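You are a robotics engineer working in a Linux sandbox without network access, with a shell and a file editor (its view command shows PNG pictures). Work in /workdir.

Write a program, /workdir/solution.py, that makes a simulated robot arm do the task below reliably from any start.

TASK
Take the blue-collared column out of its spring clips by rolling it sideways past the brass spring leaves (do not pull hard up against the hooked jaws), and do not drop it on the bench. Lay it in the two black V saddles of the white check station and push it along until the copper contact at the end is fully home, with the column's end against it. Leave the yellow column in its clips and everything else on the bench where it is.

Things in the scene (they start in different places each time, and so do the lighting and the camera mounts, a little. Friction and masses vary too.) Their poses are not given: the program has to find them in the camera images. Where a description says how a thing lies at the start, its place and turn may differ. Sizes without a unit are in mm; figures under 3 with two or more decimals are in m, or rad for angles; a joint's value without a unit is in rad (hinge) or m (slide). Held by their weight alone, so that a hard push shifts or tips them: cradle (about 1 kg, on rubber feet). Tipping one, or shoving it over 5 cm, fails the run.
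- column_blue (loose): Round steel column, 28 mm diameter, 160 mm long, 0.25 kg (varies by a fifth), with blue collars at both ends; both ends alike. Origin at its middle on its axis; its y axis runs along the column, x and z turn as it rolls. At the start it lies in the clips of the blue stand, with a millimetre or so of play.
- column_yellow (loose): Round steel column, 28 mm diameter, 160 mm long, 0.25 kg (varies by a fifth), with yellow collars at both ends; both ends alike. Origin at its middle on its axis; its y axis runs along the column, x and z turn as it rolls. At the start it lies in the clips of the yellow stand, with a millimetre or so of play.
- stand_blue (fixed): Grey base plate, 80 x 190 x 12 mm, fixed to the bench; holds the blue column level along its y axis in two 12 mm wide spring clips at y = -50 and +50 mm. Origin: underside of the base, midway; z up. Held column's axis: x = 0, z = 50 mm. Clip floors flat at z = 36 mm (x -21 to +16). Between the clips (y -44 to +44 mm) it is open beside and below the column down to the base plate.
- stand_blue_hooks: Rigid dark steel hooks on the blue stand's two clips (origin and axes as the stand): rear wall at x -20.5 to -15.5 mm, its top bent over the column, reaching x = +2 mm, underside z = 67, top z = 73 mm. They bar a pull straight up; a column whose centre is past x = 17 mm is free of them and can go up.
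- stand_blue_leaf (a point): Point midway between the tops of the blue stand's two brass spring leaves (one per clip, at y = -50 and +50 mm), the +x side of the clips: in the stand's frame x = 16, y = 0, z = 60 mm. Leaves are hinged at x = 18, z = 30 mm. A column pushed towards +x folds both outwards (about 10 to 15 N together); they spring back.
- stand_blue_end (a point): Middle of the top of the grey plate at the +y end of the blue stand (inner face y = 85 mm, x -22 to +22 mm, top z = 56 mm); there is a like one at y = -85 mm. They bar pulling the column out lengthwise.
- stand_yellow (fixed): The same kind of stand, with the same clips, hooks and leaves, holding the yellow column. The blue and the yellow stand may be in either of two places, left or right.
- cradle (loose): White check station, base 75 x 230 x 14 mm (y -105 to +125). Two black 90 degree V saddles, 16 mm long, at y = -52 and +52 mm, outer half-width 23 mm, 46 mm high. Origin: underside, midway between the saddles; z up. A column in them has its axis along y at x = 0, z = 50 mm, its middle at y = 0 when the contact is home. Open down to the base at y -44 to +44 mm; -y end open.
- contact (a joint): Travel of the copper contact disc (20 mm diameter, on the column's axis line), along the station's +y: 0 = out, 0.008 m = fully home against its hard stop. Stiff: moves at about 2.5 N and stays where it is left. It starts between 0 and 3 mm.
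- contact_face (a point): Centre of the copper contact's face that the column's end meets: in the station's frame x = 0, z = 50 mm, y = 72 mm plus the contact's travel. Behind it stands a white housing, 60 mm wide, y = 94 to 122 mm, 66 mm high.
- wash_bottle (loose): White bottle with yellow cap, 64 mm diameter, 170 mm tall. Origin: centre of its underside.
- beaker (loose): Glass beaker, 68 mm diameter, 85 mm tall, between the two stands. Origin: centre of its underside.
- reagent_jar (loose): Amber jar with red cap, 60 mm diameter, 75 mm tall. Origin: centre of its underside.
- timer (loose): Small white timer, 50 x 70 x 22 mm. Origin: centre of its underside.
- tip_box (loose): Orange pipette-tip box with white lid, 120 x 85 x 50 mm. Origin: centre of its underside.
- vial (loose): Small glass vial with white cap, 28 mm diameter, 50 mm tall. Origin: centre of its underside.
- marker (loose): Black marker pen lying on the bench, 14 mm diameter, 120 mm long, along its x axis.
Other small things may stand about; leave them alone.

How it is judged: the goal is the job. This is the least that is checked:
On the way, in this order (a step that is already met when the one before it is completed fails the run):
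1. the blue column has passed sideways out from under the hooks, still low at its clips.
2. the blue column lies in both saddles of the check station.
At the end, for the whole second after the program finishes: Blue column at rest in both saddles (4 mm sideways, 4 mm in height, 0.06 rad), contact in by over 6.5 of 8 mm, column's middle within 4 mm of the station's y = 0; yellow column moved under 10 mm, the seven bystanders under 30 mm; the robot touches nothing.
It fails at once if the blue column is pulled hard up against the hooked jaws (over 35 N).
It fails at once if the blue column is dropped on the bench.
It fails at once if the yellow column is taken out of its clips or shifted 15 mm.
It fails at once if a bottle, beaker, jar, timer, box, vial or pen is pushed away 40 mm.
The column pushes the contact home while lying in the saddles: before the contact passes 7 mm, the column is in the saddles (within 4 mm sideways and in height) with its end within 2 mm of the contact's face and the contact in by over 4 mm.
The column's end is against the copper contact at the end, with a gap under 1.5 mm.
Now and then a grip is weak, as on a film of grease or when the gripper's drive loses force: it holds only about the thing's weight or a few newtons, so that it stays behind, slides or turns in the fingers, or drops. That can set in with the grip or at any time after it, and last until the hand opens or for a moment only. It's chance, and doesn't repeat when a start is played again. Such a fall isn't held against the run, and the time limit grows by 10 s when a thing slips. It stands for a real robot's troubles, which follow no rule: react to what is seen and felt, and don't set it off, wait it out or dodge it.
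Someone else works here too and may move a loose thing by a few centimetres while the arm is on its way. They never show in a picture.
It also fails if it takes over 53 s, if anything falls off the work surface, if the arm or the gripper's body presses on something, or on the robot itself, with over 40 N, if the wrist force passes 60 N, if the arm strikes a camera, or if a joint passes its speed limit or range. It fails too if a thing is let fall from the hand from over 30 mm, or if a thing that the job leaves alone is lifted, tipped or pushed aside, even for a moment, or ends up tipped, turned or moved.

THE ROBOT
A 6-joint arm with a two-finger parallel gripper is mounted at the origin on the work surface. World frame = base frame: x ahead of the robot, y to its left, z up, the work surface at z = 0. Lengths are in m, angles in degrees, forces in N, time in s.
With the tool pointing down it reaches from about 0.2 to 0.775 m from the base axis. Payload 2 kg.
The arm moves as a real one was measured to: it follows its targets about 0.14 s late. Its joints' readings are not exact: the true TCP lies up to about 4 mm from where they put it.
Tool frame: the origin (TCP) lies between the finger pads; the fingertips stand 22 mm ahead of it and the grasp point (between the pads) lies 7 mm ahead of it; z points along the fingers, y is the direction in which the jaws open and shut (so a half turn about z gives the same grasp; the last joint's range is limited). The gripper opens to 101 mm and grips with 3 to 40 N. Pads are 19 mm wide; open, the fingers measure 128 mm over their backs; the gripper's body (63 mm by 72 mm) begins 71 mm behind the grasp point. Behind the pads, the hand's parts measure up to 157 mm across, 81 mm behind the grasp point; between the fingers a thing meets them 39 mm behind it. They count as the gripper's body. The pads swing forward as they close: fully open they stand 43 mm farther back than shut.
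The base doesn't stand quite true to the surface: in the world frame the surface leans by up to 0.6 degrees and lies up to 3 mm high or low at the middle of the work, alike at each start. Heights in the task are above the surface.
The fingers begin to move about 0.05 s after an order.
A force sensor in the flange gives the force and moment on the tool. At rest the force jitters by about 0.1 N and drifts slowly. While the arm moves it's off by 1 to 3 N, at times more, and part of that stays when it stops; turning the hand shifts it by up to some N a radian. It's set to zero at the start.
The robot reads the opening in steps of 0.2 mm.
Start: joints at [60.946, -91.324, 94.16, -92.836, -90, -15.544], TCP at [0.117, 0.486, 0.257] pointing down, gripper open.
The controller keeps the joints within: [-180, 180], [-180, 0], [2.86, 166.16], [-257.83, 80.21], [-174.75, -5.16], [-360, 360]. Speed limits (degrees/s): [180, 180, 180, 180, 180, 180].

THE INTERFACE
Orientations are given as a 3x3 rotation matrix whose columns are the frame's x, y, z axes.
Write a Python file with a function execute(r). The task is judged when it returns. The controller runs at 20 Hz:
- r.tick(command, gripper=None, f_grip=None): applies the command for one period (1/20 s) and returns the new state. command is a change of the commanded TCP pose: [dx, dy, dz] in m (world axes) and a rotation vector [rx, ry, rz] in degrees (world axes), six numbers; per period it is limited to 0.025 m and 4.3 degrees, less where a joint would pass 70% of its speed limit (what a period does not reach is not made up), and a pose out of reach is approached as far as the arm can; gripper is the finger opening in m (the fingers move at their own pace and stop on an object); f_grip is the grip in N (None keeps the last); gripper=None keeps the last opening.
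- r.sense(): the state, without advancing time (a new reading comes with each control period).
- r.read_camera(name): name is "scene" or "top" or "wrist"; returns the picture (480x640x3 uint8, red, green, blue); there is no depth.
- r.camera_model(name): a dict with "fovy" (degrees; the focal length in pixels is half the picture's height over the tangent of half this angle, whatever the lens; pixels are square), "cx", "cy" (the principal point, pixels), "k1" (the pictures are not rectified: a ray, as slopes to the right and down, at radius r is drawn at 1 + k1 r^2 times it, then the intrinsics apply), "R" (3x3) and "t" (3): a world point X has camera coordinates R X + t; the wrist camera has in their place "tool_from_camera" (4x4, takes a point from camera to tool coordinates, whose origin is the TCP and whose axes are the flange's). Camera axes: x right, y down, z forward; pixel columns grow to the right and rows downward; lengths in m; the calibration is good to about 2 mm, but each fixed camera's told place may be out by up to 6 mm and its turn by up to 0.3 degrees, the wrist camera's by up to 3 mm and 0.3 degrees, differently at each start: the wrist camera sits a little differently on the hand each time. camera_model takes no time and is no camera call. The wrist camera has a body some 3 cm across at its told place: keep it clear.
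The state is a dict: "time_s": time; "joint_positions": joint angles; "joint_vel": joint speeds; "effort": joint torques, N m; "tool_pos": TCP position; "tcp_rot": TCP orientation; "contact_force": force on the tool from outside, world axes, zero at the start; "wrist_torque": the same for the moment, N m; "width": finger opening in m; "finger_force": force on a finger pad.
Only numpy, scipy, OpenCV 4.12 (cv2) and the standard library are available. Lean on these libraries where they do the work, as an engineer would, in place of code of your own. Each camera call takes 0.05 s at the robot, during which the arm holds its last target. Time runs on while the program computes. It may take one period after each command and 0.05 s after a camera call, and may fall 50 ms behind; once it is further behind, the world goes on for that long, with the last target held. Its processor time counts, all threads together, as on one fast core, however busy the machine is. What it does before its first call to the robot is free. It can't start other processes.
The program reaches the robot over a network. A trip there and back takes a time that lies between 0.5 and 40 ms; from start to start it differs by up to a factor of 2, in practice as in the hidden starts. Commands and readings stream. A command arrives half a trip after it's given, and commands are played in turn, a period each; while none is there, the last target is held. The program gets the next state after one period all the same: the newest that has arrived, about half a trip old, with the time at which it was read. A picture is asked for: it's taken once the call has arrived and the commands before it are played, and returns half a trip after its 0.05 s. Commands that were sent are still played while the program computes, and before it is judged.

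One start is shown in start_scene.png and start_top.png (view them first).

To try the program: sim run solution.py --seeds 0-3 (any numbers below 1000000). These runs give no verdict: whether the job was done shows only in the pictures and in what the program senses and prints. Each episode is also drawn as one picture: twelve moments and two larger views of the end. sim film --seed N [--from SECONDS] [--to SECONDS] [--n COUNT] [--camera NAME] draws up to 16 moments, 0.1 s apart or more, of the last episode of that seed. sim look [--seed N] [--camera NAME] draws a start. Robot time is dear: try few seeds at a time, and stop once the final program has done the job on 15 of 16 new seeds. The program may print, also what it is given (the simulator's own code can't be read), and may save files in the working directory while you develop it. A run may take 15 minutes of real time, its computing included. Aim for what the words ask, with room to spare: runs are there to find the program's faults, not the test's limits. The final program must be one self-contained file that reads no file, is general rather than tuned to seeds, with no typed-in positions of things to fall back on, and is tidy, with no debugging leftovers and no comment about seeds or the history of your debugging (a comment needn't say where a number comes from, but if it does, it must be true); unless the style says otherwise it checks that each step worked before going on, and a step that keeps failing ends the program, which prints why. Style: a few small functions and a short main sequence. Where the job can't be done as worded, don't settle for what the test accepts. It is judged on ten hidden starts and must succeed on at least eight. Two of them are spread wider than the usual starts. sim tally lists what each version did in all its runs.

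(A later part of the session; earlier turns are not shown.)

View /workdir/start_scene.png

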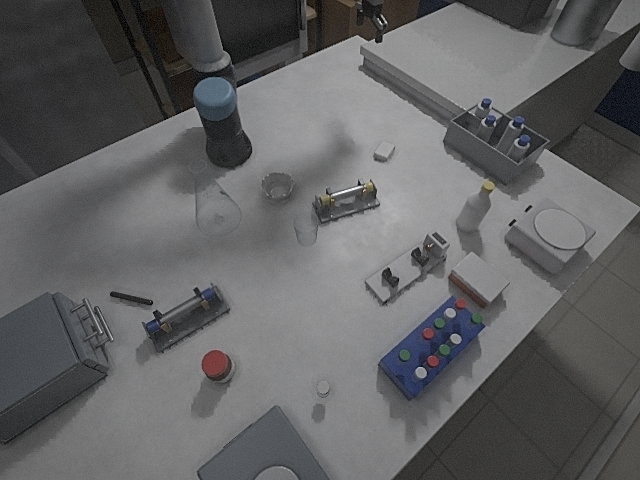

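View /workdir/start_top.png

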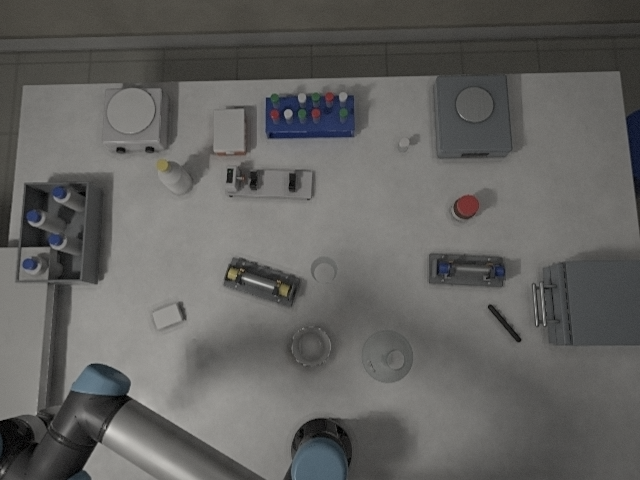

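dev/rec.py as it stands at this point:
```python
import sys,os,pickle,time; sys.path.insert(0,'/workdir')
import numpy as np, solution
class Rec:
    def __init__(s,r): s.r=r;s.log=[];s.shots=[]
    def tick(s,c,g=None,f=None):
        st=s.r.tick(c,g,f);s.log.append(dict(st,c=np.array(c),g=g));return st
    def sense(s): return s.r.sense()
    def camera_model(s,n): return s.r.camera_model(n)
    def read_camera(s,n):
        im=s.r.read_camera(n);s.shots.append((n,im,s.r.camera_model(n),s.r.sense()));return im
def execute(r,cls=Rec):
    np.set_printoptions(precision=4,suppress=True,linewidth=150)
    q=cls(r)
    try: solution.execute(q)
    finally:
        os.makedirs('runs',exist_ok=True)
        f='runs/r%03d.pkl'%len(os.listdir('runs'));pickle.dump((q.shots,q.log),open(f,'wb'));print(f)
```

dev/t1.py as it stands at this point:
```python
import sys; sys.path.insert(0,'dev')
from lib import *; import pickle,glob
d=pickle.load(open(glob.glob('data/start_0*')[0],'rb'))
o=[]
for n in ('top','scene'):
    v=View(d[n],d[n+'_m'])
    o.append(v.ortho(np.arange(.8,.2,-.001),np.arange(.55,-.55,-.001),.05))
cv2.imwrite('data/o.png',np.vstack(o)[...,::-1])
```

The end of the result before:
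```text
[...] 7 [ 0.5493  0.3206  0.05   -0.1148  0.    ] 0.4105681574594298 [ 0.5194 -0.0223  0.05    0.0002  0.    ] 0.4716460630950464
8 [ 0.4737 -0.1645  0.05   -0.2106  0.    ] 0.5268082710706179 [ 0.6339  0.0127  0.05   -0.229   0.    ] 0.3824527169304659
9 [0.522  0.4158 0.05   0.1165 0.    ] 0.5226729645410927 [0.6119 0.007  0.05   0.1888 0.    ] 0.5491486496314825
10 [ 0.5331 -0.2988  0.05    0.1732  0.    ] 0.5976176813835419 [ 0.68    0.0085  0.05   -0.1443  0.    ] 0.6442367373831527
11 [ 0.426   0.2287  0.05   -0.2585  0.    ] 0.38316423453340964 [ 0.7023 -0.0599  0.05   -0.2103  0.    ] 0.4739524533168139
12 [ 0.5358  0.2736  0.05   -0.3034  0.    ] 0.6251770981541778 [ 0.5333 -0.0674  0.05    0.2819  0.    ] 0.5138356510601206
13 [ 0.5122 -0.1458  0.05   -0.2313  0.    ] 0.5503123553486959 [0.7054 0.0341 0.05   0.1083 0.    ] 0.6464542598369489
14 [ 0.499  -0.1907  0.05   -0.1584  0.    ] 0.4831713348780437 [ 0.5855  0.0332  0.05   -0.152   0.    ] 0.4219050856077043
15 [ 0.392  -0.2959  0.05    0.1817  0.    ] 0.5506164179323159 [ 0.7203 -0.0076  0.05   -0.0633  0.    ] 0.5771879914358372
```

```bash
cd /workdir; sim run dev/rec.py --seeds 0
```

```text
seed 0: ran (26.35 s, 0.23 s of it while the program computed)
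  peaks (forces smoothed over 0.04 s; joint_speed as a share of its limit): {'wrist_N': 15.14, 'joint_speed': 0.3}
  printed:
    column [ 0.4221  0.2396  0.0521 -0.2969 -0.0773] 2.9667
    out 0.022158203647300742
    station [ 0.6837 -0.1265  0.05   -0.2895  0.    ] held [-0.0008 -0.0014 -0.005 ]
    contact [ 0.0004 -0.0067  0.    ]
    touch [0.0002 0.     0.0008]
    inspect [-0.0009 -0.0107  0.    ] 0.005955651994105582 [0.     0.0015 0.    ] [-0.     -0.0068  0.    ] [-0.0009 -0.0107  0.    ]
    left 0.008344523817738802 gap 0.003893580589565073 16.775
    stop [-0.      0.0162  0.    ]
    inspect [-0.0008  0.0036  0.    ] -0.000181900050406969 [0.     0.0038 0.    ] [-0.0001  0.0042  0.    ] [-0.0004  0.0036  0.    ]
    left -0.00038940414440108374 gap 0.0005828049131522664 24.9333
    Done: the column lies in the saddles and the contact is home.
    runs/r000.pkl
seed 0 drawn, picture: /workdir/pics/film_4_0.png
1 run
```

View /workdir/pics/film_4_0.png

```bash
cd /workdir; cat > dev/show.py <<'E'
import sys,pickle,cv2,numpy as np
np.set_printoptions(precision=2,suppress=True,linewidth=170)
s,l=pickle.load(open('runs/r%03d.pkl'%int(sys.argv[1]),'rb'))
if len(sys.argv)>2:
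  for e in l:
    if float(sys.argv[2])<=e['time_s']<=float(sys.argv[3]):
        R=e['tcp_rot'];F=R.T@e['contact_force'];P=R.T@e['tool_pos']*1000
        print('%.2f along %.1f side %.1f z %.1f | F along %.1f side %.1f up %.1f | w %.1f ff %.1f'%(e['time_s'],P[0],P[1],e['tool_pos'][2]*1000,F[0],F[1],-F[2],e['width']*1000,e['finger_force']),e['wrist_torque'])
else:
    im=[]
    for x in s:
        a=x[1][...,::-1].copy()
        if x[0]=='wrist': a=np.ascontiguousarray(a[:400,120:520])
        else: a=cv2.resize(a[:,80:560],(400,400))
        cv2.putText(a,'%s %.1f'%(x[0],x[3]['time_s']),(5,15),0,.5,(0,255,255));im.append(a)
    while len(im)%4: im.append(im[0]*0)
    cv2.imwrite('data/o.png',np.vstack([np.hstack(im[i:i+4]) for i in range(0,len(im),4)]))
E
python3 dev/show.py 0; python3 dev/show.py 0 5.5 9.6; echo; python3 dev/show.py 0 13.3 15.3; echo;  python3 dev/show.py 0 19.5 23
```

View /workdir/data/o.png

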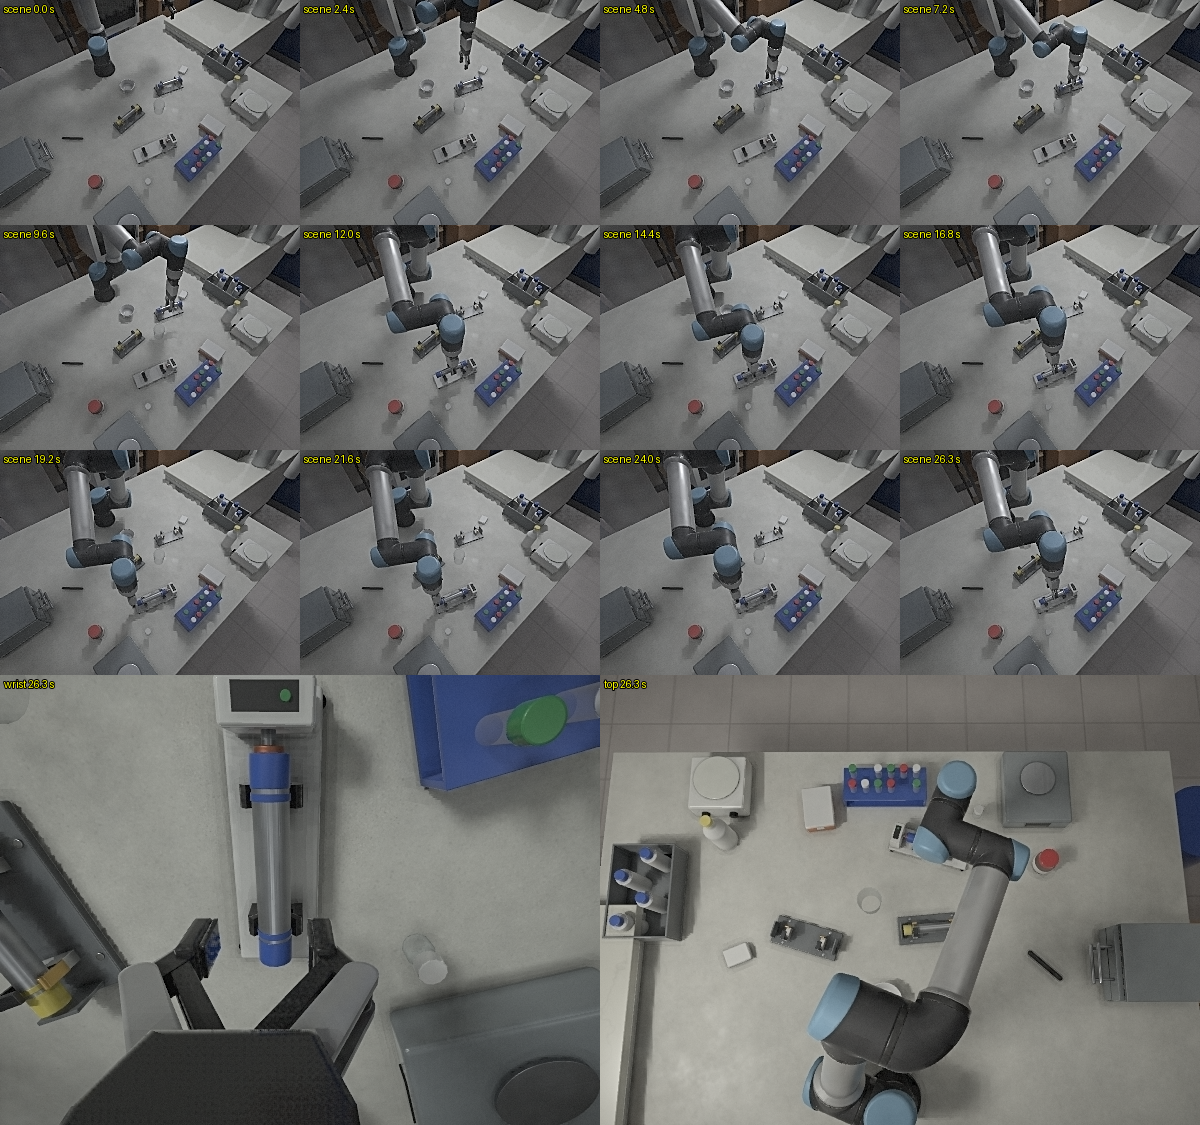

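```text
5.52 along 352.6 side 334.6 z 56.1 | F along -0.2 side 0.4 up 0.2 | w 39.6 ff 0.0 [-0.   -0.02 -0.  ]
5.57 along 352.6 side 334.6 z 56.1 | F along -0.1 side 0.5 up 0.2 | w 33.4 ff 0.0 [ 0.   -0.02 -0.  ]
5.62 along 352.6 side 334.6 z 56.1 | F along -1.3 side -2.8 up 10.9 | w 27.4 ff 14.3 [-0.17  1.17 -0.01]
5.67 along 352.7 side 334.7 z 56.3 | F along -0.6 side -0.2 up 3.5 | w 27.0 ff 21.7 [-0.11  0.24  0.02]
5.72 along 352.7 side 334.7 z 56.3 | F along -0.3 side -0.2 up 3.1 | w 27.0 ff 21.7 [-0.1   0.21  0.01]
5.77 along 352.7 side 334.7 z 56.3 | F along -0.5 side -0.1 up 3.1 | w 27.0 ff 21.7 [-0.11  0.23  0.01]
5.82 along 352.7 side 334.7 z 56.3 | F along -0.3 side 0.0 up 3.4 | w 27.0 ff 21.7 [-0.1   0.23  0.01]
5.87 along 352.6 side 334.8 z 56.3 | F along -0.8 side -1.1 up 4.4 | w 27.0 ff 21.8 [-0.08  0.54  0.  ]
5.92 along 352.7 side 335.2 z 56.3 | F along -0.3 side -0.8 up 3.8 | w 27.0 ff 21.8 [ 0.07  0.5  -0.  ]
5.97 along 352.7 side 335.9 z 56.3 | F along -0.2 side -0.7 up 3.9 | w 27.0 ff 21.7 [ 0.12  0.51 -0.01]
6.02 along 352.7 side 336.7 z 56.3 | F along 0.2 side -3.7 up 5.0 | w 27.0 ff 21.9 [0.3  1.18 0.  ]
6.07 along 352.7 side 337.7 z 56.3 | F along 0.4 side -3.7 up 4.8 | w 27.0 ff 21.9 [ 0.34  1.19 -0.01]
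6.12 along 352.7 side 338.8 z 56.3 | F along 0.2 side -5.2 up 5.1 | w 27.0 ff 22.0 [ 0.45  1.62 -0.01]
6.17 along 352.7 side 339.9 z 56.3 | F along -0.3 side -6.3 up 6.2 | w 27.0 ff 22.0 [ 0.49  1.94 -0.  ]
6.22 along 352.7 side 341.0 z 56.3 | F along -0.9 side -6.7 up 6.5 | w 27.0 ff 22.1 [ 0.56  2.2  -0.01]
6.27 along 352.7 side 342.1 z 56.3 | F along -0.7 side -7.9 up 6.5 | w 27.0 ff 22.1 [ 0.65  2.45 -0.  ]
6.32 along 352.7 side 343.2 z 56.3 | F along -0.4 side -8.8 up 7.4 | w 27.0 ff 22.2 [0.75 2.71 0.  ]
6.37 along 352.7 side 344.3 z 56.3 | F along -0.3 side -9.5 up 7.5 | w 27.0 ff 22.3 [ 0.83  2.96 -0.  ]
6.42 along 352.7 side 345.4 z 56.3 | F along -0.1 side -10.7 up 7.6 | w 27.0 ff 22.3 [ 0.91  3.22 -0.  ]
6.47 along 352.7 side 346.6 z 56.3 | F along -0.3 side -11.4 up 8.5 | w 27.0 ff 22.4 [ 0.98  3.44 -0.01]
6.52 along 352.7 side 347.7 z 56.3 | F along -0.6 side -12.0 up 8.4 | w 27.0 ff 22.4 [1.05 3.63 0.  ]
6.57 along 352.7 side 348.9 z 56.3 | F along -0.7 side -12.4 up 8.4 | w 27.0 ff 22.4 [1.09 3.76 0.  ]
6.62 along 352.7 side 350.0 z 56.3 | F along 0.3 side -12.6 up 8.7 | w 27.0 ff 22.4 [ 1.12  3.84 -0.01]
6.67 along 352.7 side 351.2 z 56.3 | F along 0.2 side -11.7 up 7.7 | w 27.0 ff 22.3 [ 1.15  3.76 -0.  ]
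6.72 along 352.7 side 352.4 z 56.3 | F along 0.1 side -11.7 up 7.1 | w 27.0 ff 22.3 [1.13 3.67 0.  ]
6.77 along 352.6 side 353.6 z 56.3 | F along -0.2 side -11.8 up 7.4 | w 27.0 ff 22.3 [1.07 3.64 0.01]
6.82 along 352.7 side 354.8 z 56.4 | F along -0.1 side -11.1 up 8.1 | w 27.0 ff 22.4 [1.02 3.48 0.01]
6.87 along 352.7 side 355.7 z 56.5 | F along 0.2 side -10.8 up 8.8 | w 27.0 ff 22.4 [0.98 3.31 0.01]
6.92 along 352.7 side 356.2 z 56.6 | F along 0.1 side -10.8 up 8.9 | w 27.0 ff 22.4 [0.97 3.24 0.01]
6.97 along 352.7 side 356.5 z 56.6 | F along -0.1 side -10.8 up 8.7 | w 27.0 ff 22.4 [ 0.96  3.25 -0.  ]
7.02 along 352.7 side 356.6 z 56.6 | F along 0.2 side -10.7 up 8.6 | w 27.0 ff 22.4 [0.97 3.24 0.01]
7.07 along 352.7 side 356.7 z 56.6 | F along 0.1 side -10.5 up 8.8 | w 27.0 ff 22.4 [0.95 3.2  0.01]
7.18 along 352.7 side 356.7 z 56.6 | F along 0.3 side -10.9 up 8.5 | w 27.0 ff 22.4 [0.98 3.23 0.01]
7.23 along 352.7 side 356.7 z 56.7 | F along 0.6 side -10.0 up 7.7 | w 27.0 ff 22.3 [0.94 3.02 0.01]
7.28 along 352.7 side 356.7 z 57.4 | F along 0.5 side -8.8 up 6.0 | w 27.0 ff 22.2 [0.91 2.76 0.01]
7.33 along 352.6 side 356.7 z 58.6 | F along 0.1 side -7.6 up 3.5 | w 27.0 ff 21.9 [0.78 2.43 0.  ]
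7.38 along 352.6 side 356.7 z 60.6 | F along 0.1 side -6.3 up 1.7 | w 27.0 ff 21.8 [0.64 2.05 0.01]
7.43 along 352.4 side 356.4 z 62.7 | F along 0.3 side -6.7 up -2.5 | w 27.0 ff 23.0 [0.62 2.09 0.  ]
7.48 along 352.4 side 356.5 z 65.3 | F along 0.5 side -5.2 up -1.7 | w 27.0 ff 23.1 [0.51 1.75 0.  ]
7.53 along 352.4 side 356.7 z 68.2 | F along 0.7 side -4.2 up -1.0 | w 27.0 ff 23.1 [ 0.44  1.44 -0.  ]
7.58 along 352.5 side 356.9 z 71.1 | F along 0.5 side -2.8 up -0.9 | w 27.0 ff 23.2 [ 0.36  1.19 -0.  ]
7.63 along 352.5 side 357.0 z 74.0 | F along 0.2 side -2.9 up -0.4 | w 27.0 ff 23.2 [ 0.29  0.96 -0.  ]
7.68 along 352.6 side 357.2 z 76.9 | F along -0.1 side -2.6 up 0.3 | w 27.0 ff 23.2 [ 0.22  0.71 -0.01]
7.73 along 352.6 side 357.3 z 79.8 | F along 0.9 side -1.1 up -0.1 | w 27.0 ff 23.2 [ 0.11  0.34 -0.  ]
7.78 along 352.6 side 357.4 z 82.7 | F along 0.9 side 0.8 up -3.3 | w 27.0 ff 23.0 [-0.   -0.04 -0.01]
7.83 along 352.5 side 357.4 z 85.5 | F along 0.5 side 0.5 up -2.6 | w 27.0 ff 23.0 [-0.   -0.02 -0.  ]
7.88 along 352.5 side 357.4 z 88.3 | F along 0.4 side 0.5 up -2.1 | w 27.0 ff 23.0 [-0.01 -0.01 -0.  ]
7.93 along 352.6 side 357.4 z 91.0 | F along 1.1 side 0.3 up -2.4 | w 27.0 ff 23.0 [-0.01 -0.04 -0.  ]
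7.98 along 352.6 side 357.5 z 93.2 | F along -0.4 side 0.1 up -2.5 | w 27.0 ff 23.0 [-0.01 -0.02 -0.  ]
8.03 along 352.6 side 357.5 z 94.8 | F along -0.1 side 0.5 up -2.6 | w 27.0 ff 23.0 [-0.   -0.03 -0.  ]
8.08 along 352.6 side 357.5 z 95.6 | F along 0.5 side 0.8 up -2.6 | w 27.0 ff 23.0 [ 0.   -0.02 -0.  ]
8.13 along 352.6 side 357.5 z 96.0 | F along 0.2 side 0.7 up -3.0 | w 27.0 ff 23.0 [ 0.01 -0.03 -0.  ]
8.18 along 352.5 side 357.4 z 96.2 | F along 0.3 side 0.7 up -2.7 | w 27.0 ff 23.0 [-0.01 -0.02 -0.01]
8.23 along 352.5 side 357.4 z 96.3 | F along 0.4 side 0.7 up -2.6 | w 27.0 ff 23.0 [ 0.   -0.03 -0.01]
8.28 along 352.5 side 357.4 z 96.4 | F along 0.2 side 0.6 up -3.0 | w 27.0 ff 23.0 [-0.   -0.03 -0.  ]
8.33 along 352.5 side 357.3 z 96.6 | F along -0.4 side 0.9 up -2.9 | w 27.0 ff 23.0 [ 0.   -0.03 -0.  ]
8.38 along 352.4 side 357.2 z 97.6 | F along -0.0 side 0.2 up -3.0 | w 27.0 ff 23.0 [-0.01 -0.02 -0.01]
8.43 along 352.4 side 357.2 z 99.7 | F along -0.6 side 0.1 up -3.5 | w 27.0 ff 23.0 [-0.01 -0.03  0.01]
8.48 along 352.4 side 357.1 z 103.1 | F along -0.2 side 0.5 up -3.1 | w 27.0 ff 23.0 [-0.01 -0.04 -0.  ]
8.53 along 352.4 side 357.2 z 107.8 | F along 0.9 side 0.3 up -4.2 | w 27.0 ff 23.0 [ 0.   -0.03 -0.01]
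8.58 along 352.4 side 357.2 z 114.0 | F along 0.2 side 0.5 up -4.5 | w 27.0 ff 23.0 [-0.01 -0.01  0.  ]
8.63 along 352.5 side 357.3 z 121.2 | F along -1.3 side 1.2 up -4.0 | w 27.0 ff 23.0 [-0.   -0.02  0.  ]
8.68 along 352.6 side 357.5 z 128.4 | F along -0.5 side 0.8 up -3.3 | w 27.0 ff 23.0 [-0.   -0.02  0.  ]
8.73 along 352.7 side 357.6 z 134.9 | F along 0.7 side 1.5 up -1.6 | w 27.0 ff 23.0 [-0.01 -0.03 -0.01]
8.78 along 352.7 side 357.7 z 140.3 | F along 0.7 side 1.8 up -2.2 | w 27.0 ff 23.0 [-0.   -0.02  0.  ]
8.83 along 352.7 side 357.7 z 144.3 | F along 0.2 side 0.2 up -2.7 | w 27.0 ff 23.0 [-0.   -0.02 -0.01]
8.88 along 352.7 side 357.7 z 147.0 | F along 0.2 side 0.3 up -2.6 | w 27.0 ff 23.0 [ 0.   -0.03 -0.  ]
8.93 along 352.6 side 357.6 z 148.4 | F along -0.1 side -0.2 up -2.4 | w 27.0 ff 23.0 [-0.01 -0.03  0.  ]
8.98 along 352.6 side 357.5 z 149.1 | F along -0.4 side 0.3 up -2.3 | w 27.0 ff 23.0 [-0.   -0.02 -0.  ]
9.03 along 352.6 side 357.4 z 149.5 | F along -0.4 side 0.5 up -2.3 | w 27.0 ff 23.0 [-0.02 -0.01 -0.01]
9.08 along 352.5 side 357.4 z 149.6 | F along -0.4 side 0.1 up -2.7 | w 27.0 ff 23.0 [-0.02 -0.01  0.  ]
9.13 along 352.5 side 357.4 z 149.7 | F along -0.0 side 0.2 up -2.8 | w 27.0 ff 23.0 [ 0.01 -0.01 -0.  ]
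9.18 along 352.2 side 357.7 z 149.8 | F along 0.1 side -0.1 up -2.7 | w 27.0 ff 23.0 [ 0.08  0.04 -0.  ]
9.23 along 351.1 side 358.7 z 149.9 | F along 0.7 side -0.5 up -3.0 | w 27.0 ff 23.0 [0.14 0.07 0.  ]
9.28 along 348.8 side 360.8 z 150.0 | F along 0.9 side -0.1 up -2.5 | w 27.0 ff 23.0 [ 0.17  0.07 -0.  ]
9.33 along 345.3 side 364.3 z 150.3 | F along 1.3 side 0.2 up -3.2 | w 27.0 ff 23.0 [ 0.19  0.07 -0.01]
9.38 along 340.3 side 369.1 z 150.6 | F along 0.9 side -0.5 up -2.3 | w 27.0 ff 23.0 [ 0.19  0.08 -0.01]
9.43 along 333.8 side 375.3 z 151.0 | F along 1.9 side -0.7 up -1.6 | w 27.0 ff 23.0 [0.2  0.09 0.  ]
9.48 along 325.8 side 383.0 z 151.6 | F along 0.8 side -0.8 up -1.8 | w 27.0 ff 23.0 [ 0.16  0.07 -0.01]
9.53 along 316.6 side 391.8 z 152.2 | F along 1.0 side 0.5 up -3.2 | w 27.0 ff 23.0 [ 0.1   0.03 -0.01]
9.58 along 306.6 side 401.3 z 152.9 | F along 0.7 side 0.8 up -2.5 | w 27.0 ff 23.0 [ 0.06  0.01 -0.01]

13.32 along 63.7 side 692.0 z 64.8 | F along -0.4 side 0.6 up -2.2 | w 27.0 ff 23.0 [-0.01 -0.01 -0.  ]
13.38 along 63.7 side 692.0 z 64.4 | F along 0.1 side 0.5 up -2.3 | w 27.0 ff 23.0 [-0.01 -0.01  0.  ]
13.43 along 63.7 side 692.0 z 63.9 | F along 0.2 side 0.2 up -1.9 | w 27.0 ff 23.0 [-0.    0.   -0.01]
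13.47 along 63.7 side 692.0 z 63.4 | F along -0.1 side -0.2 up -2.1 | w 27.0 ff 23.0 [-0.01 -0.01 -0.  ]
13.53 along 63.7 side 692.0 z 62.9 | F along 0.2 side 0.0 up -2.1 | w 27.0 ff 23.0 [0. 0. 0.]
13.57 along 63.7 side 692.0 z 62.4 | F along -0.0 side 0.3 up -2.4 | w 27.0 ff 23.0 [-0.01  0.    0.  ]
13.62 along 63.7 side 692.0 z 61.9 | F along -0.2 side 0.2 up -2.5 | w 27.0 ff 23.0 [-0.02 -0.01 -0.  ]
13.68 along 63.7 side 692.0 z 61.4 | F along 0.1 side 0.4 up -2.2 | w 27.0 ff 23.0 [-0.01 -0.01  0.  ]
13.72 along 63.7 side 692.0 z 60.9 | F along -0.2 side 0.0 up -2.3 | w 27.0 ff 23.0 [-0.02 -0.02 -0.01]
13.78 along 63.7 side 692.0 z 60.4 | F along -0.0 side 0.5 up -2.1 | w 27.0 ff 23.0 [-0.01 -0.02 -0.01]
13.82 along 63.7 side 692.0 z 59.9 | F along -0.0 side 0.3 up -2.2 | w 27.0 ff 23.0 [-0.   -0.02  0.  ]
13.88 along 63.7 side 692.0 z 59.4 | F along 0.2 side 0.1 up -2.1 | w 27.0 ff 23.0 [ 0.01 -0.    0.  ]
13.93 along 63.7 side 692.0 z 58.9 | F along -0.2 side 0.4 up -1.9 | w 27.0 ff 23.0 [-0.   -0.01 -0.  ]
13.97 along 63.7 side 692.0 z 58.4 | F along 0.0 side -0.3 up -1.4 | w 27.0 ff 23.0 [-0.    0.   -0.01]
14.03 along 63.7 side 692.0 z 57.9 | F along 0.1 side 0.1 up -2.2 | w 27.0 ff 23.0 [ 0.01 -0.01 -0.  ]
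14.07 along 63.7 side 692.0 z 57.4 | F along 0.5 side 0.4 up -1.9 | w 27.0 ff 23.0 [ 0.   -0.01 -0.  ]
14.12 along 63.7 side 692.0 z 56.9 | F along 0.4 side 0.2 up -2.2 | w 27.0 ff 23.0 [ 0.01 -0.01 -0.01]
14.18 along 63.7 side 692.0 z 56.4 | F along 0.4 side 0.3 up -1.3 | w 27.0 ff 23.1 [-0.03 -0.1  -0.  ]
14.22 along 63.7 side 692.2 z 56.1 | F along 0.5 side 1.6 up 0.1 | w 27.0 ff 23.2 [-0.1  -0.39 -0.01]
14.28 along 63.7 side 692.4 z 55.8 | F along 0.3 side -0.9 up 5.9 | w 27.0 ff 23.8 [ 0.18  0.35 -0.03]
14.32 along 63.7 side 692.4 z 55.7 | F along 0.5 side -3.2 up 10.2 | w 27.0 ff 24.2 [ 0.4   1.05 -0.02]
14.38 along 63.7 side 692.5 z 55.8 | F along 0.2 side -2.8 up 7.6 | w 27.0 ff 23.9 [ 0.31  0.89 -0.04]
14.43 along 63.7 side 692.4 z 55.9 | F along 0.1 side -1.5 up 3.6 | w 27.0 ff 23.6 [ 0.17  0.53 -0.02]
14.47 along 63.7 side 692.4 z 55.9 | F along 0.1 side -0.9 up 2.6 | w 27.0 ff 23.5 [ 0.13  0.38 -0.03]
14.53 along 63.7 side 692.4 z 55.9 | F along 0.1 side -0.8 up 2.2 | w 27.0 ff 23.4 [ 0.1   0.28 -0.03]
14.57 along 63.7 side 692.4 z 55.9 | F along 0.1 side -0.3 up 1.9 | w 27.0 ff 23.4 [ 0.06  0.17 -0.03]
14.62 along 63.7 side 692.4 z 55.9 | F along -0.1 side -0.2 up 1.4 | w 27.0 ff 23.4 [ 0.06  0.16 -0.02]
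14.68 along 63.7 side 692.3 z 55.8 | F along 0.1 side 0.3 up 0.2 | w 31.0 ff 0.0 [-0.   -0.01 -0.  ]
14.72 along 63.7 side 692.3 z 55.8 | F along 0.1 side 0.2 up 0.4 | w 37.2 ff 0.0 [ 0. -0.  0.]
14.78 along 63.7 side 692.3 z 55.8 | F along 0.1 side 0.4 up 0.3 | w 43.6 ff 0.0 [-0.    0.01  0.  ]
14.82 along 63.7 side 692.3 z 55.8 | F along 0.2 side 0.3 up 0.4 | w 49.4 ff 0.0 [-0.   -0.01  0.  ]
14.88 along 63.7 side 692.3 z 55.8 | F along 0.1 side 0.3 up 0.2 | w 50.0 ff 0.0 [-0.   -0.   -0.01]
14.93 along 63.7 side 692.3 z 55.8 | F along 0.1 side 0.5 up 0.1 | w 50.0 ff 0.0 [ 0.   -0.01  0.  ]
14.97 along 63.7 side 692.3 z 55.8 | F along 0.2 side 0.3 up 0.2 | w 50.0 ff 0.0 [-0.01 -0.01  0.  ]
15.03 along 63.7 side 692.3 z 55.8 | F along 0.0 side 0.3 up 0.3 | w 50.0 ff 0.0 [-0.01 -0.01  0.  ]
15.07 along 63.7 side 692.3 z 55.8 | F along 0.1 side 0.3 up 0.2 | w 50.0 ff 0.0 [-0.01 -0.02 -0.01]
15.12 along 63.7 side 692.2 z 56.1 | F along 0.2 side -0.0 up -0.2 | w 50.0 ff 0.0 [-0.01 -0.01 -0.01]
15.18 along 63.7 side 692.2 z 57.4 | F along 0.3 side 0.2 up -0.4 | w 50.0 ff 0.0 [-0.01 -0.02 -0.  ]
15.22 along 63.7 side 692.1 z 60.1 | F along 0.5 side 0.4 up -0.7 | w 50.0 ff 0.0 [-0.   -0.01  0.  ]
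15.28 along 63.7 side 692.1 z 64.3 | F along 0.1 side 0.7 up -1.1 | w 50.0 ff 0.0 [-0.01 -0.02 -0.01]

19.53 along -36.5 side 690.9 z 62.0 | F along -0.0 side 0.5 up 0.0 | w -0.0 ff 0.0 [-0.   -0.02  0.  ]
19.58 along -36.1 side 690.9 z 62.0 | F along 0.3 side 0.9 up -0.0 | w -0.0 ff 0.0 [-0.   -0.03  0.  ]
19.63 along -35.7 side 690.9 z 62.0 | F along 0.6 side 0.5 up 0.2 | w -0.0 ff 0.0 [-0.   -0.01 -0.  ]
19.68 along -35.4 side 690.9 z 62.0 | F along 0.3 side 0.3 up 0.1 | w -0.0 ff 0.0 [ 0.01 -0.02 -0.  ]
19.73 along -34.9 side 690.9 z 62.0 | F along 0.1 side 0.4 up 0.5 | w -0.0 ff 0.0 [-0.   -0.02 -0.  ]
19.78 along -34.6 side 690.9 z 62.0 | F along 0.2 side 0.7 up 0.3 | w -0.0 ff 0.0 [-0.   -0.01 -0.  ]
19.83 along -34.2 side 690.9 z 62.0 | F along -0.1 side 0.3 up -0.0 | w -0.0 ff 0.0 [-0.   -0.02  0.  ]
19.88 along -33.8 side 690.9 z 62.0 | F along -0.1 side 0.2 up 0.0 | w -0.0 ff 0.0 [-0.01 -0.01  0.  ]
19.93 along -33.4 side 690.9 z 62.0 | F along 0.1 side 0.3 up -0.1 | w -0.0 ff 0.0 [-0.02 -0.01  0.  ]
19.98 along -33.0 side 690.9 z 62.0 | F along -0.3 side 0.3 up 0.2 | w -0.0 ff 0.0 [-0.01 -0.01  0.  ]
20.03 along -32.6 side 690.9 z 62.0 | F along -0.1 side 0.5 up 0.1 | w -0.0 ff 0.0 [-0.   -0.01  0.  ]
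20.08 along -32.2 side 690.9 z 62.0 | F along 0.1 side 0.2 up -0.1 | w -0.0 ff 0.0 [ 0.   -0.01 -0.01]
20.13 along -31.8 side 690.9 z 62.0 | F along -0.0 side 0.5 up 0.2 | w -0.0 ff 0.0 [-0.   -0.01 -0.  ]
20.18 along -31.4 side 690.9 z 62.0 | F along 0.0 side 0.4 up 0.1 | w -0.0 ff 0.0 [-0.01 -0.01 -0.01]
20.23 along -31.0 side 690.9 z 62.0 | F along -0.2 side 0.3 up -0.2 | w -0.0 ff 0.0 [-0.01 -0.01 -0.  ]
20.28 along -30.6 side 690.9 z 62.0 | F along -0.4 side 0.3 up 0.1 | w -0.0 ff 0.0 [-0.01 -0.01 -0.  ]
20.33 along -30.2 side 690.9 z 62.0 | F along -0.1 side 0.5 up 0.0 | w -0.0 ff 0.0 [-0.01 -0.01  0.  ]
20.38 along -29.8 side 690.9 z 62.0 | F along -0.3 side 0.6 up -0.0 | w -0.0 ff 0.0 [-0.02 -0.01 -0.  ]
20.43 along -29.4 side 690.9 z 62.0 | F along -0.3 side 0.7 up -0.0 | w -0.0 ff 0.0 [-0.02 -0.02  0.  ]
20.48 along -29.0 side 690.9 z 62.0 | F along -0.3 side 0.6 up -0.1 | w -0.0 ff 0.0 [-0.02 -0.03 -0.  ]
20.53 along -28.7 side 690.9 z 62.0 | F along -1.1 side 0.9 up -0.1 | w -0.0 ff 0.5 [-0.31  0.07 -0.01]
20.58 along -28.3 side 690.9 z 62.0 | F along -1.0 side 0.8 up 0.0 | w -0.0 ff 0.5 [-0.32  0.06 -0.  ]
20.63 along -27.9 side 690.9 z 62.0 | F along -1.4 side 0.9 up -0.4 | w -0.0 ff 0.5 [-0.32  0.06 -0.01]
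20.68 along -27.5 side 690.9 z 62.0 | F along -1.2 side 1.0 up -0.2 | w -0.0 ff 0.5 [-0.31  0.07 -0.01]
20.73 along -27.1 side 690.9 z 62.0 | F along -0.9 side 0.3 up -0.2 | w -0.0 ff 0.5 [-0.31  0.07 -0.01]
20.78 along -26.7 side 690.9 z 62.0 | F along -1.4 side 0.3 up 0.0 | w -0.0 ff 0.5 [-0.31  0.07 -0.  ]
20.83 along -26.3 side 690.9 z 62.0 | F along -1.3 side 0.4 up 0.6 | w -0.0 ff 0.5 [-0.32  0.07 -0.01]
20.88 along -25.9 side 690.9 z 62.0 | F along -1.3 side 0.5 up 0.1 | w -0.0 ff 0.5 [-0.31  0.08 -0.  ]
20.93 along -25.5 side 690.9 z 62.0 | F along -1.4 side 0.3 up -0.4 | w -0.0 ff 0.5 [-0.31  0.08 -0.01]
20.98 along -25.2 side 690.9 z 62.0 | F along -3.8 side 0.4 up 0.1 | w -0.0 ff 1.7 [-1.03  0.3  -0.03]
21.03 along -24.9 side 690.9 z 62.1 | F along -3.6 side 0.3 up -0.2 | w -0.0 ff 1.7 [-1.05  0.3  -0.04]
21.08 along -24.6 side 690.9 z 62.1 | F along -3.9 side 0.5 up -0.2 | w -0.0 ff 1.7 [-1.04  0.31 -0.03]
21.13 along -24.1 side 690.9 z 62.1 | F along -3.4 side 0.4 up -0.2 | w -0.0 ff 1.7 [-1.05  0.3  -0.03]
21.18 along -23.8 side 690.9 z 62.1 | F along -3.4 side 0.2 up 0.1 | w -0.0 ff 1.7 [-1.05  0.3  -0.03]
21.23 along -23.4 side 690.9 z 62.1 | F along -3.5 side 0.8 up 0.2 | w -0.0 ff 1.7 [-1.05  0.31 -0.03]
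21.28 along -23.0 side 690.9 z 62.1 | F along -3.1 side 0.1 up 0.2 | w -0.0 ff 1.7 [-1.04  0.31 -0.04]
21.33 along -22.6 side 690.9 z 62.1 | F along -3.3 side 0.6 up 0.1 | w -0.0 ff 1.7 [-1.04  0.31 -0.02]
21.38 along -22.2 side 690.9 z 62.1 | F along -3.4 side 0.0 up 0.0 | w -0.0 ff 1.7 [-1.04  0.31 -0.03]
21.43 along -21.8 side 690.9 z 62.1 | F along -3.4 side 0.2 up 0.0 | w -0.0 ff 1.7 [-1.04  0.31 -0.03]
21.48 along -21.4 side 690.9 z 62.1 | F along -3.4 side 0.2 up 0.0 | w -0.0 ff 1.7 [-1.04  0.31 -0.03]
21.53 along -21.0 side 690.9 z 62.1 | F along -3.2 side -0.1 up 0.1 | w -0.0 ff 1.7 [-1.04  0.3  -0.03]
21.58 along -20.6 side 690.9 z 62.1 | F along -3.3 side 0.1 up -0.4 | w -0.0 ff 1.7 [-1.04  0.3  -0.03]
21.63 along -20.2 side 690.9 z 62.1 | F along -3.5 side 0.5 up -0.4 | w -0.0 ff 1.7 [-1.05  0.3  -0.03]
21.68 along -19.8 side 690.9 z 62.1 | F along -3.2 side 0.4 up -0.4 | w -0.0 ff 1.7 [-1.05  0.3  -0.03]
21.73 along -19.4 side 690.9 z 62.1 | F along -3.3 side 0.4 up -0.3 | w -0.0 ff 1.7 [-1.05  0.3  -0.03]
21.78 along -19.0 side 690.9 z 62.1 | F along -3.0 side 0.6 up 0.0 | w -0.0 ff 1.7 [-1.04  0.3  -0.03]
21.83 along -18.6 side 690.9 z 62.1 | F along -3.1 side 0.6 up 0.1 | w -0.0 ff 1.7 [-1.05  0.31 -0.03]
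21.88 along -18.2 side 690.9 z 62.1 | F along -3.5 side 0.4 up 0.5 | w -0.0 ff 1.7 [-1.04  0.31 -0.03]
21.93 along -17.8 side 690.9 z 62.1 | F along -3.5 side 0.5 up 0.7 | w -0.0 ff 1.7 [-1.05  0.32 -0.04]
21.98 along -17.4 side 690.9 z 62.1 | F along -4.8 side 0.1 up 0.2 | w -0.0 ff 2.5 [-1.47  0.44 -0.03]
22.03 along -17.1 side 690.9 z 62.1 | F along -4.9 side 0.3 up 0.3 | w -0.0 ff 2.5 [-1.5   0.42 -0.04]
22.08 along -16.7 side 690.9 z 62.1 | F along -5.0 side 0.5 up 0.2 | w -0.0 ff 2.4 [-1.49  0.4  -0.04]
22.13 along -16.3 side 691.0 z 62.1 | F along -5.0 side 0.5 up -0.0 | w 0.0 ff 2.4 [-1.49  0.38 -0.05]
22.18 along -15.9 side 691.0 z 62.1 | F along -4.9 side 0.5 up -0.4 | w 0.0 ff 2.4 [-1.49  0.38 -0.04]
22.23 along -15.6 side 691.0 z 62.1 | F along -5.0 side 0.1 up 0.2 | w 0.0 ff 2.4 [-1.49  0.37 -0.04]
22.28 along -15.2 side 691.0 z 62.1 | F along -4.8 side 0.5 up -0.2 | w 0.0 ff 2.4 [-1.47  0.37 -0.04]
22.33 along -14.9 side 691.0 z 62.1 | F along -4.5 side 0.6 up 0.0 | w 0.0 ff 2.4 [-1.46  0.37 -0.04]
22.38 along -14.8 side 691.0 z 62.1 | F along -4.8 side 0.5 up -0.1 | w 0.0 ff 2.4 [-1.48  0.37 -0.04]
22.43 along -14.7 side 691.0 z 62.1 | F along -4.5 side 0.6 up 0.1 | w 0.0 ff 2.4 [-1.48  0.37 -0.04]
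22.48 along -14.7 side 691.0 z 62.1 | F along -5.0 side 0.6 up 0.1 | w 0.0 ff 2.4 [-1.48  0.37 -0.04]
22.53 along -14.6 side 691.0 z 62.1 | F along -4.7 side 0.6 up -0.1 | w 0.0 ff 2.4 [-1.48  0.38 -0.04]
22.58 along -14.6 side 691.0 z 62.1 | F along -4.7 side 0.6 up -0.1 | w 0.0 ff 2.4 [-1.48  0.36 -0.04]
22.63 along -14.8 side 690.9 z 62.1 | F along -3.7 side 0.5 up -0.2 | w 0.0 ff 1.9 [-1.14  0.27 -0.04]
22.68 along -15.1 side 690.9 z 62.1 | F along 0.0 side 0.6 up 0.0 | w 0.0 ff 0.1 [-0.03 -0.05  0.01]
22.73 along -16.0 side 690.9 z 62.0 | F along 0.4 side 0.0 up 0.3 | w -0.0 ff 0.0 [ 0.03 -0.02 -0.  ]
22.78 along -17.1 side 690.9 z 62.0 | F along 0.0 side 0.5 up -0.5 | w -0.0 ff 0.0 [-0.01 -0.02 -0.  ]
22.83 along -18.0 side 690.9 z 62.0 | F along 0.8 side 0.6 up 0.1 | w -0.0 ff 0.0 [-0.01 -0.01 -0.01]
22.88 along -18.5 side 690.9 z 62.0 | F along 0.8 side 0.4 up -0.0 | w -0.0 ff 0.0 [-0.01 -0.01 -0.01]
22.93 along -18.8 side 690.9 z 62.0 | F along 0.8 side 0.1 up 0.0 | w -0.0 ff 0.0 [ 0.   -0.01 -0.01]
22.98 along -19.0 side 690.9 z 62.0 | F along 0.4 side 0.3 up -0.0 | w -0.0 ff 0.0 [-0.   -0.02 -0.  ]
```

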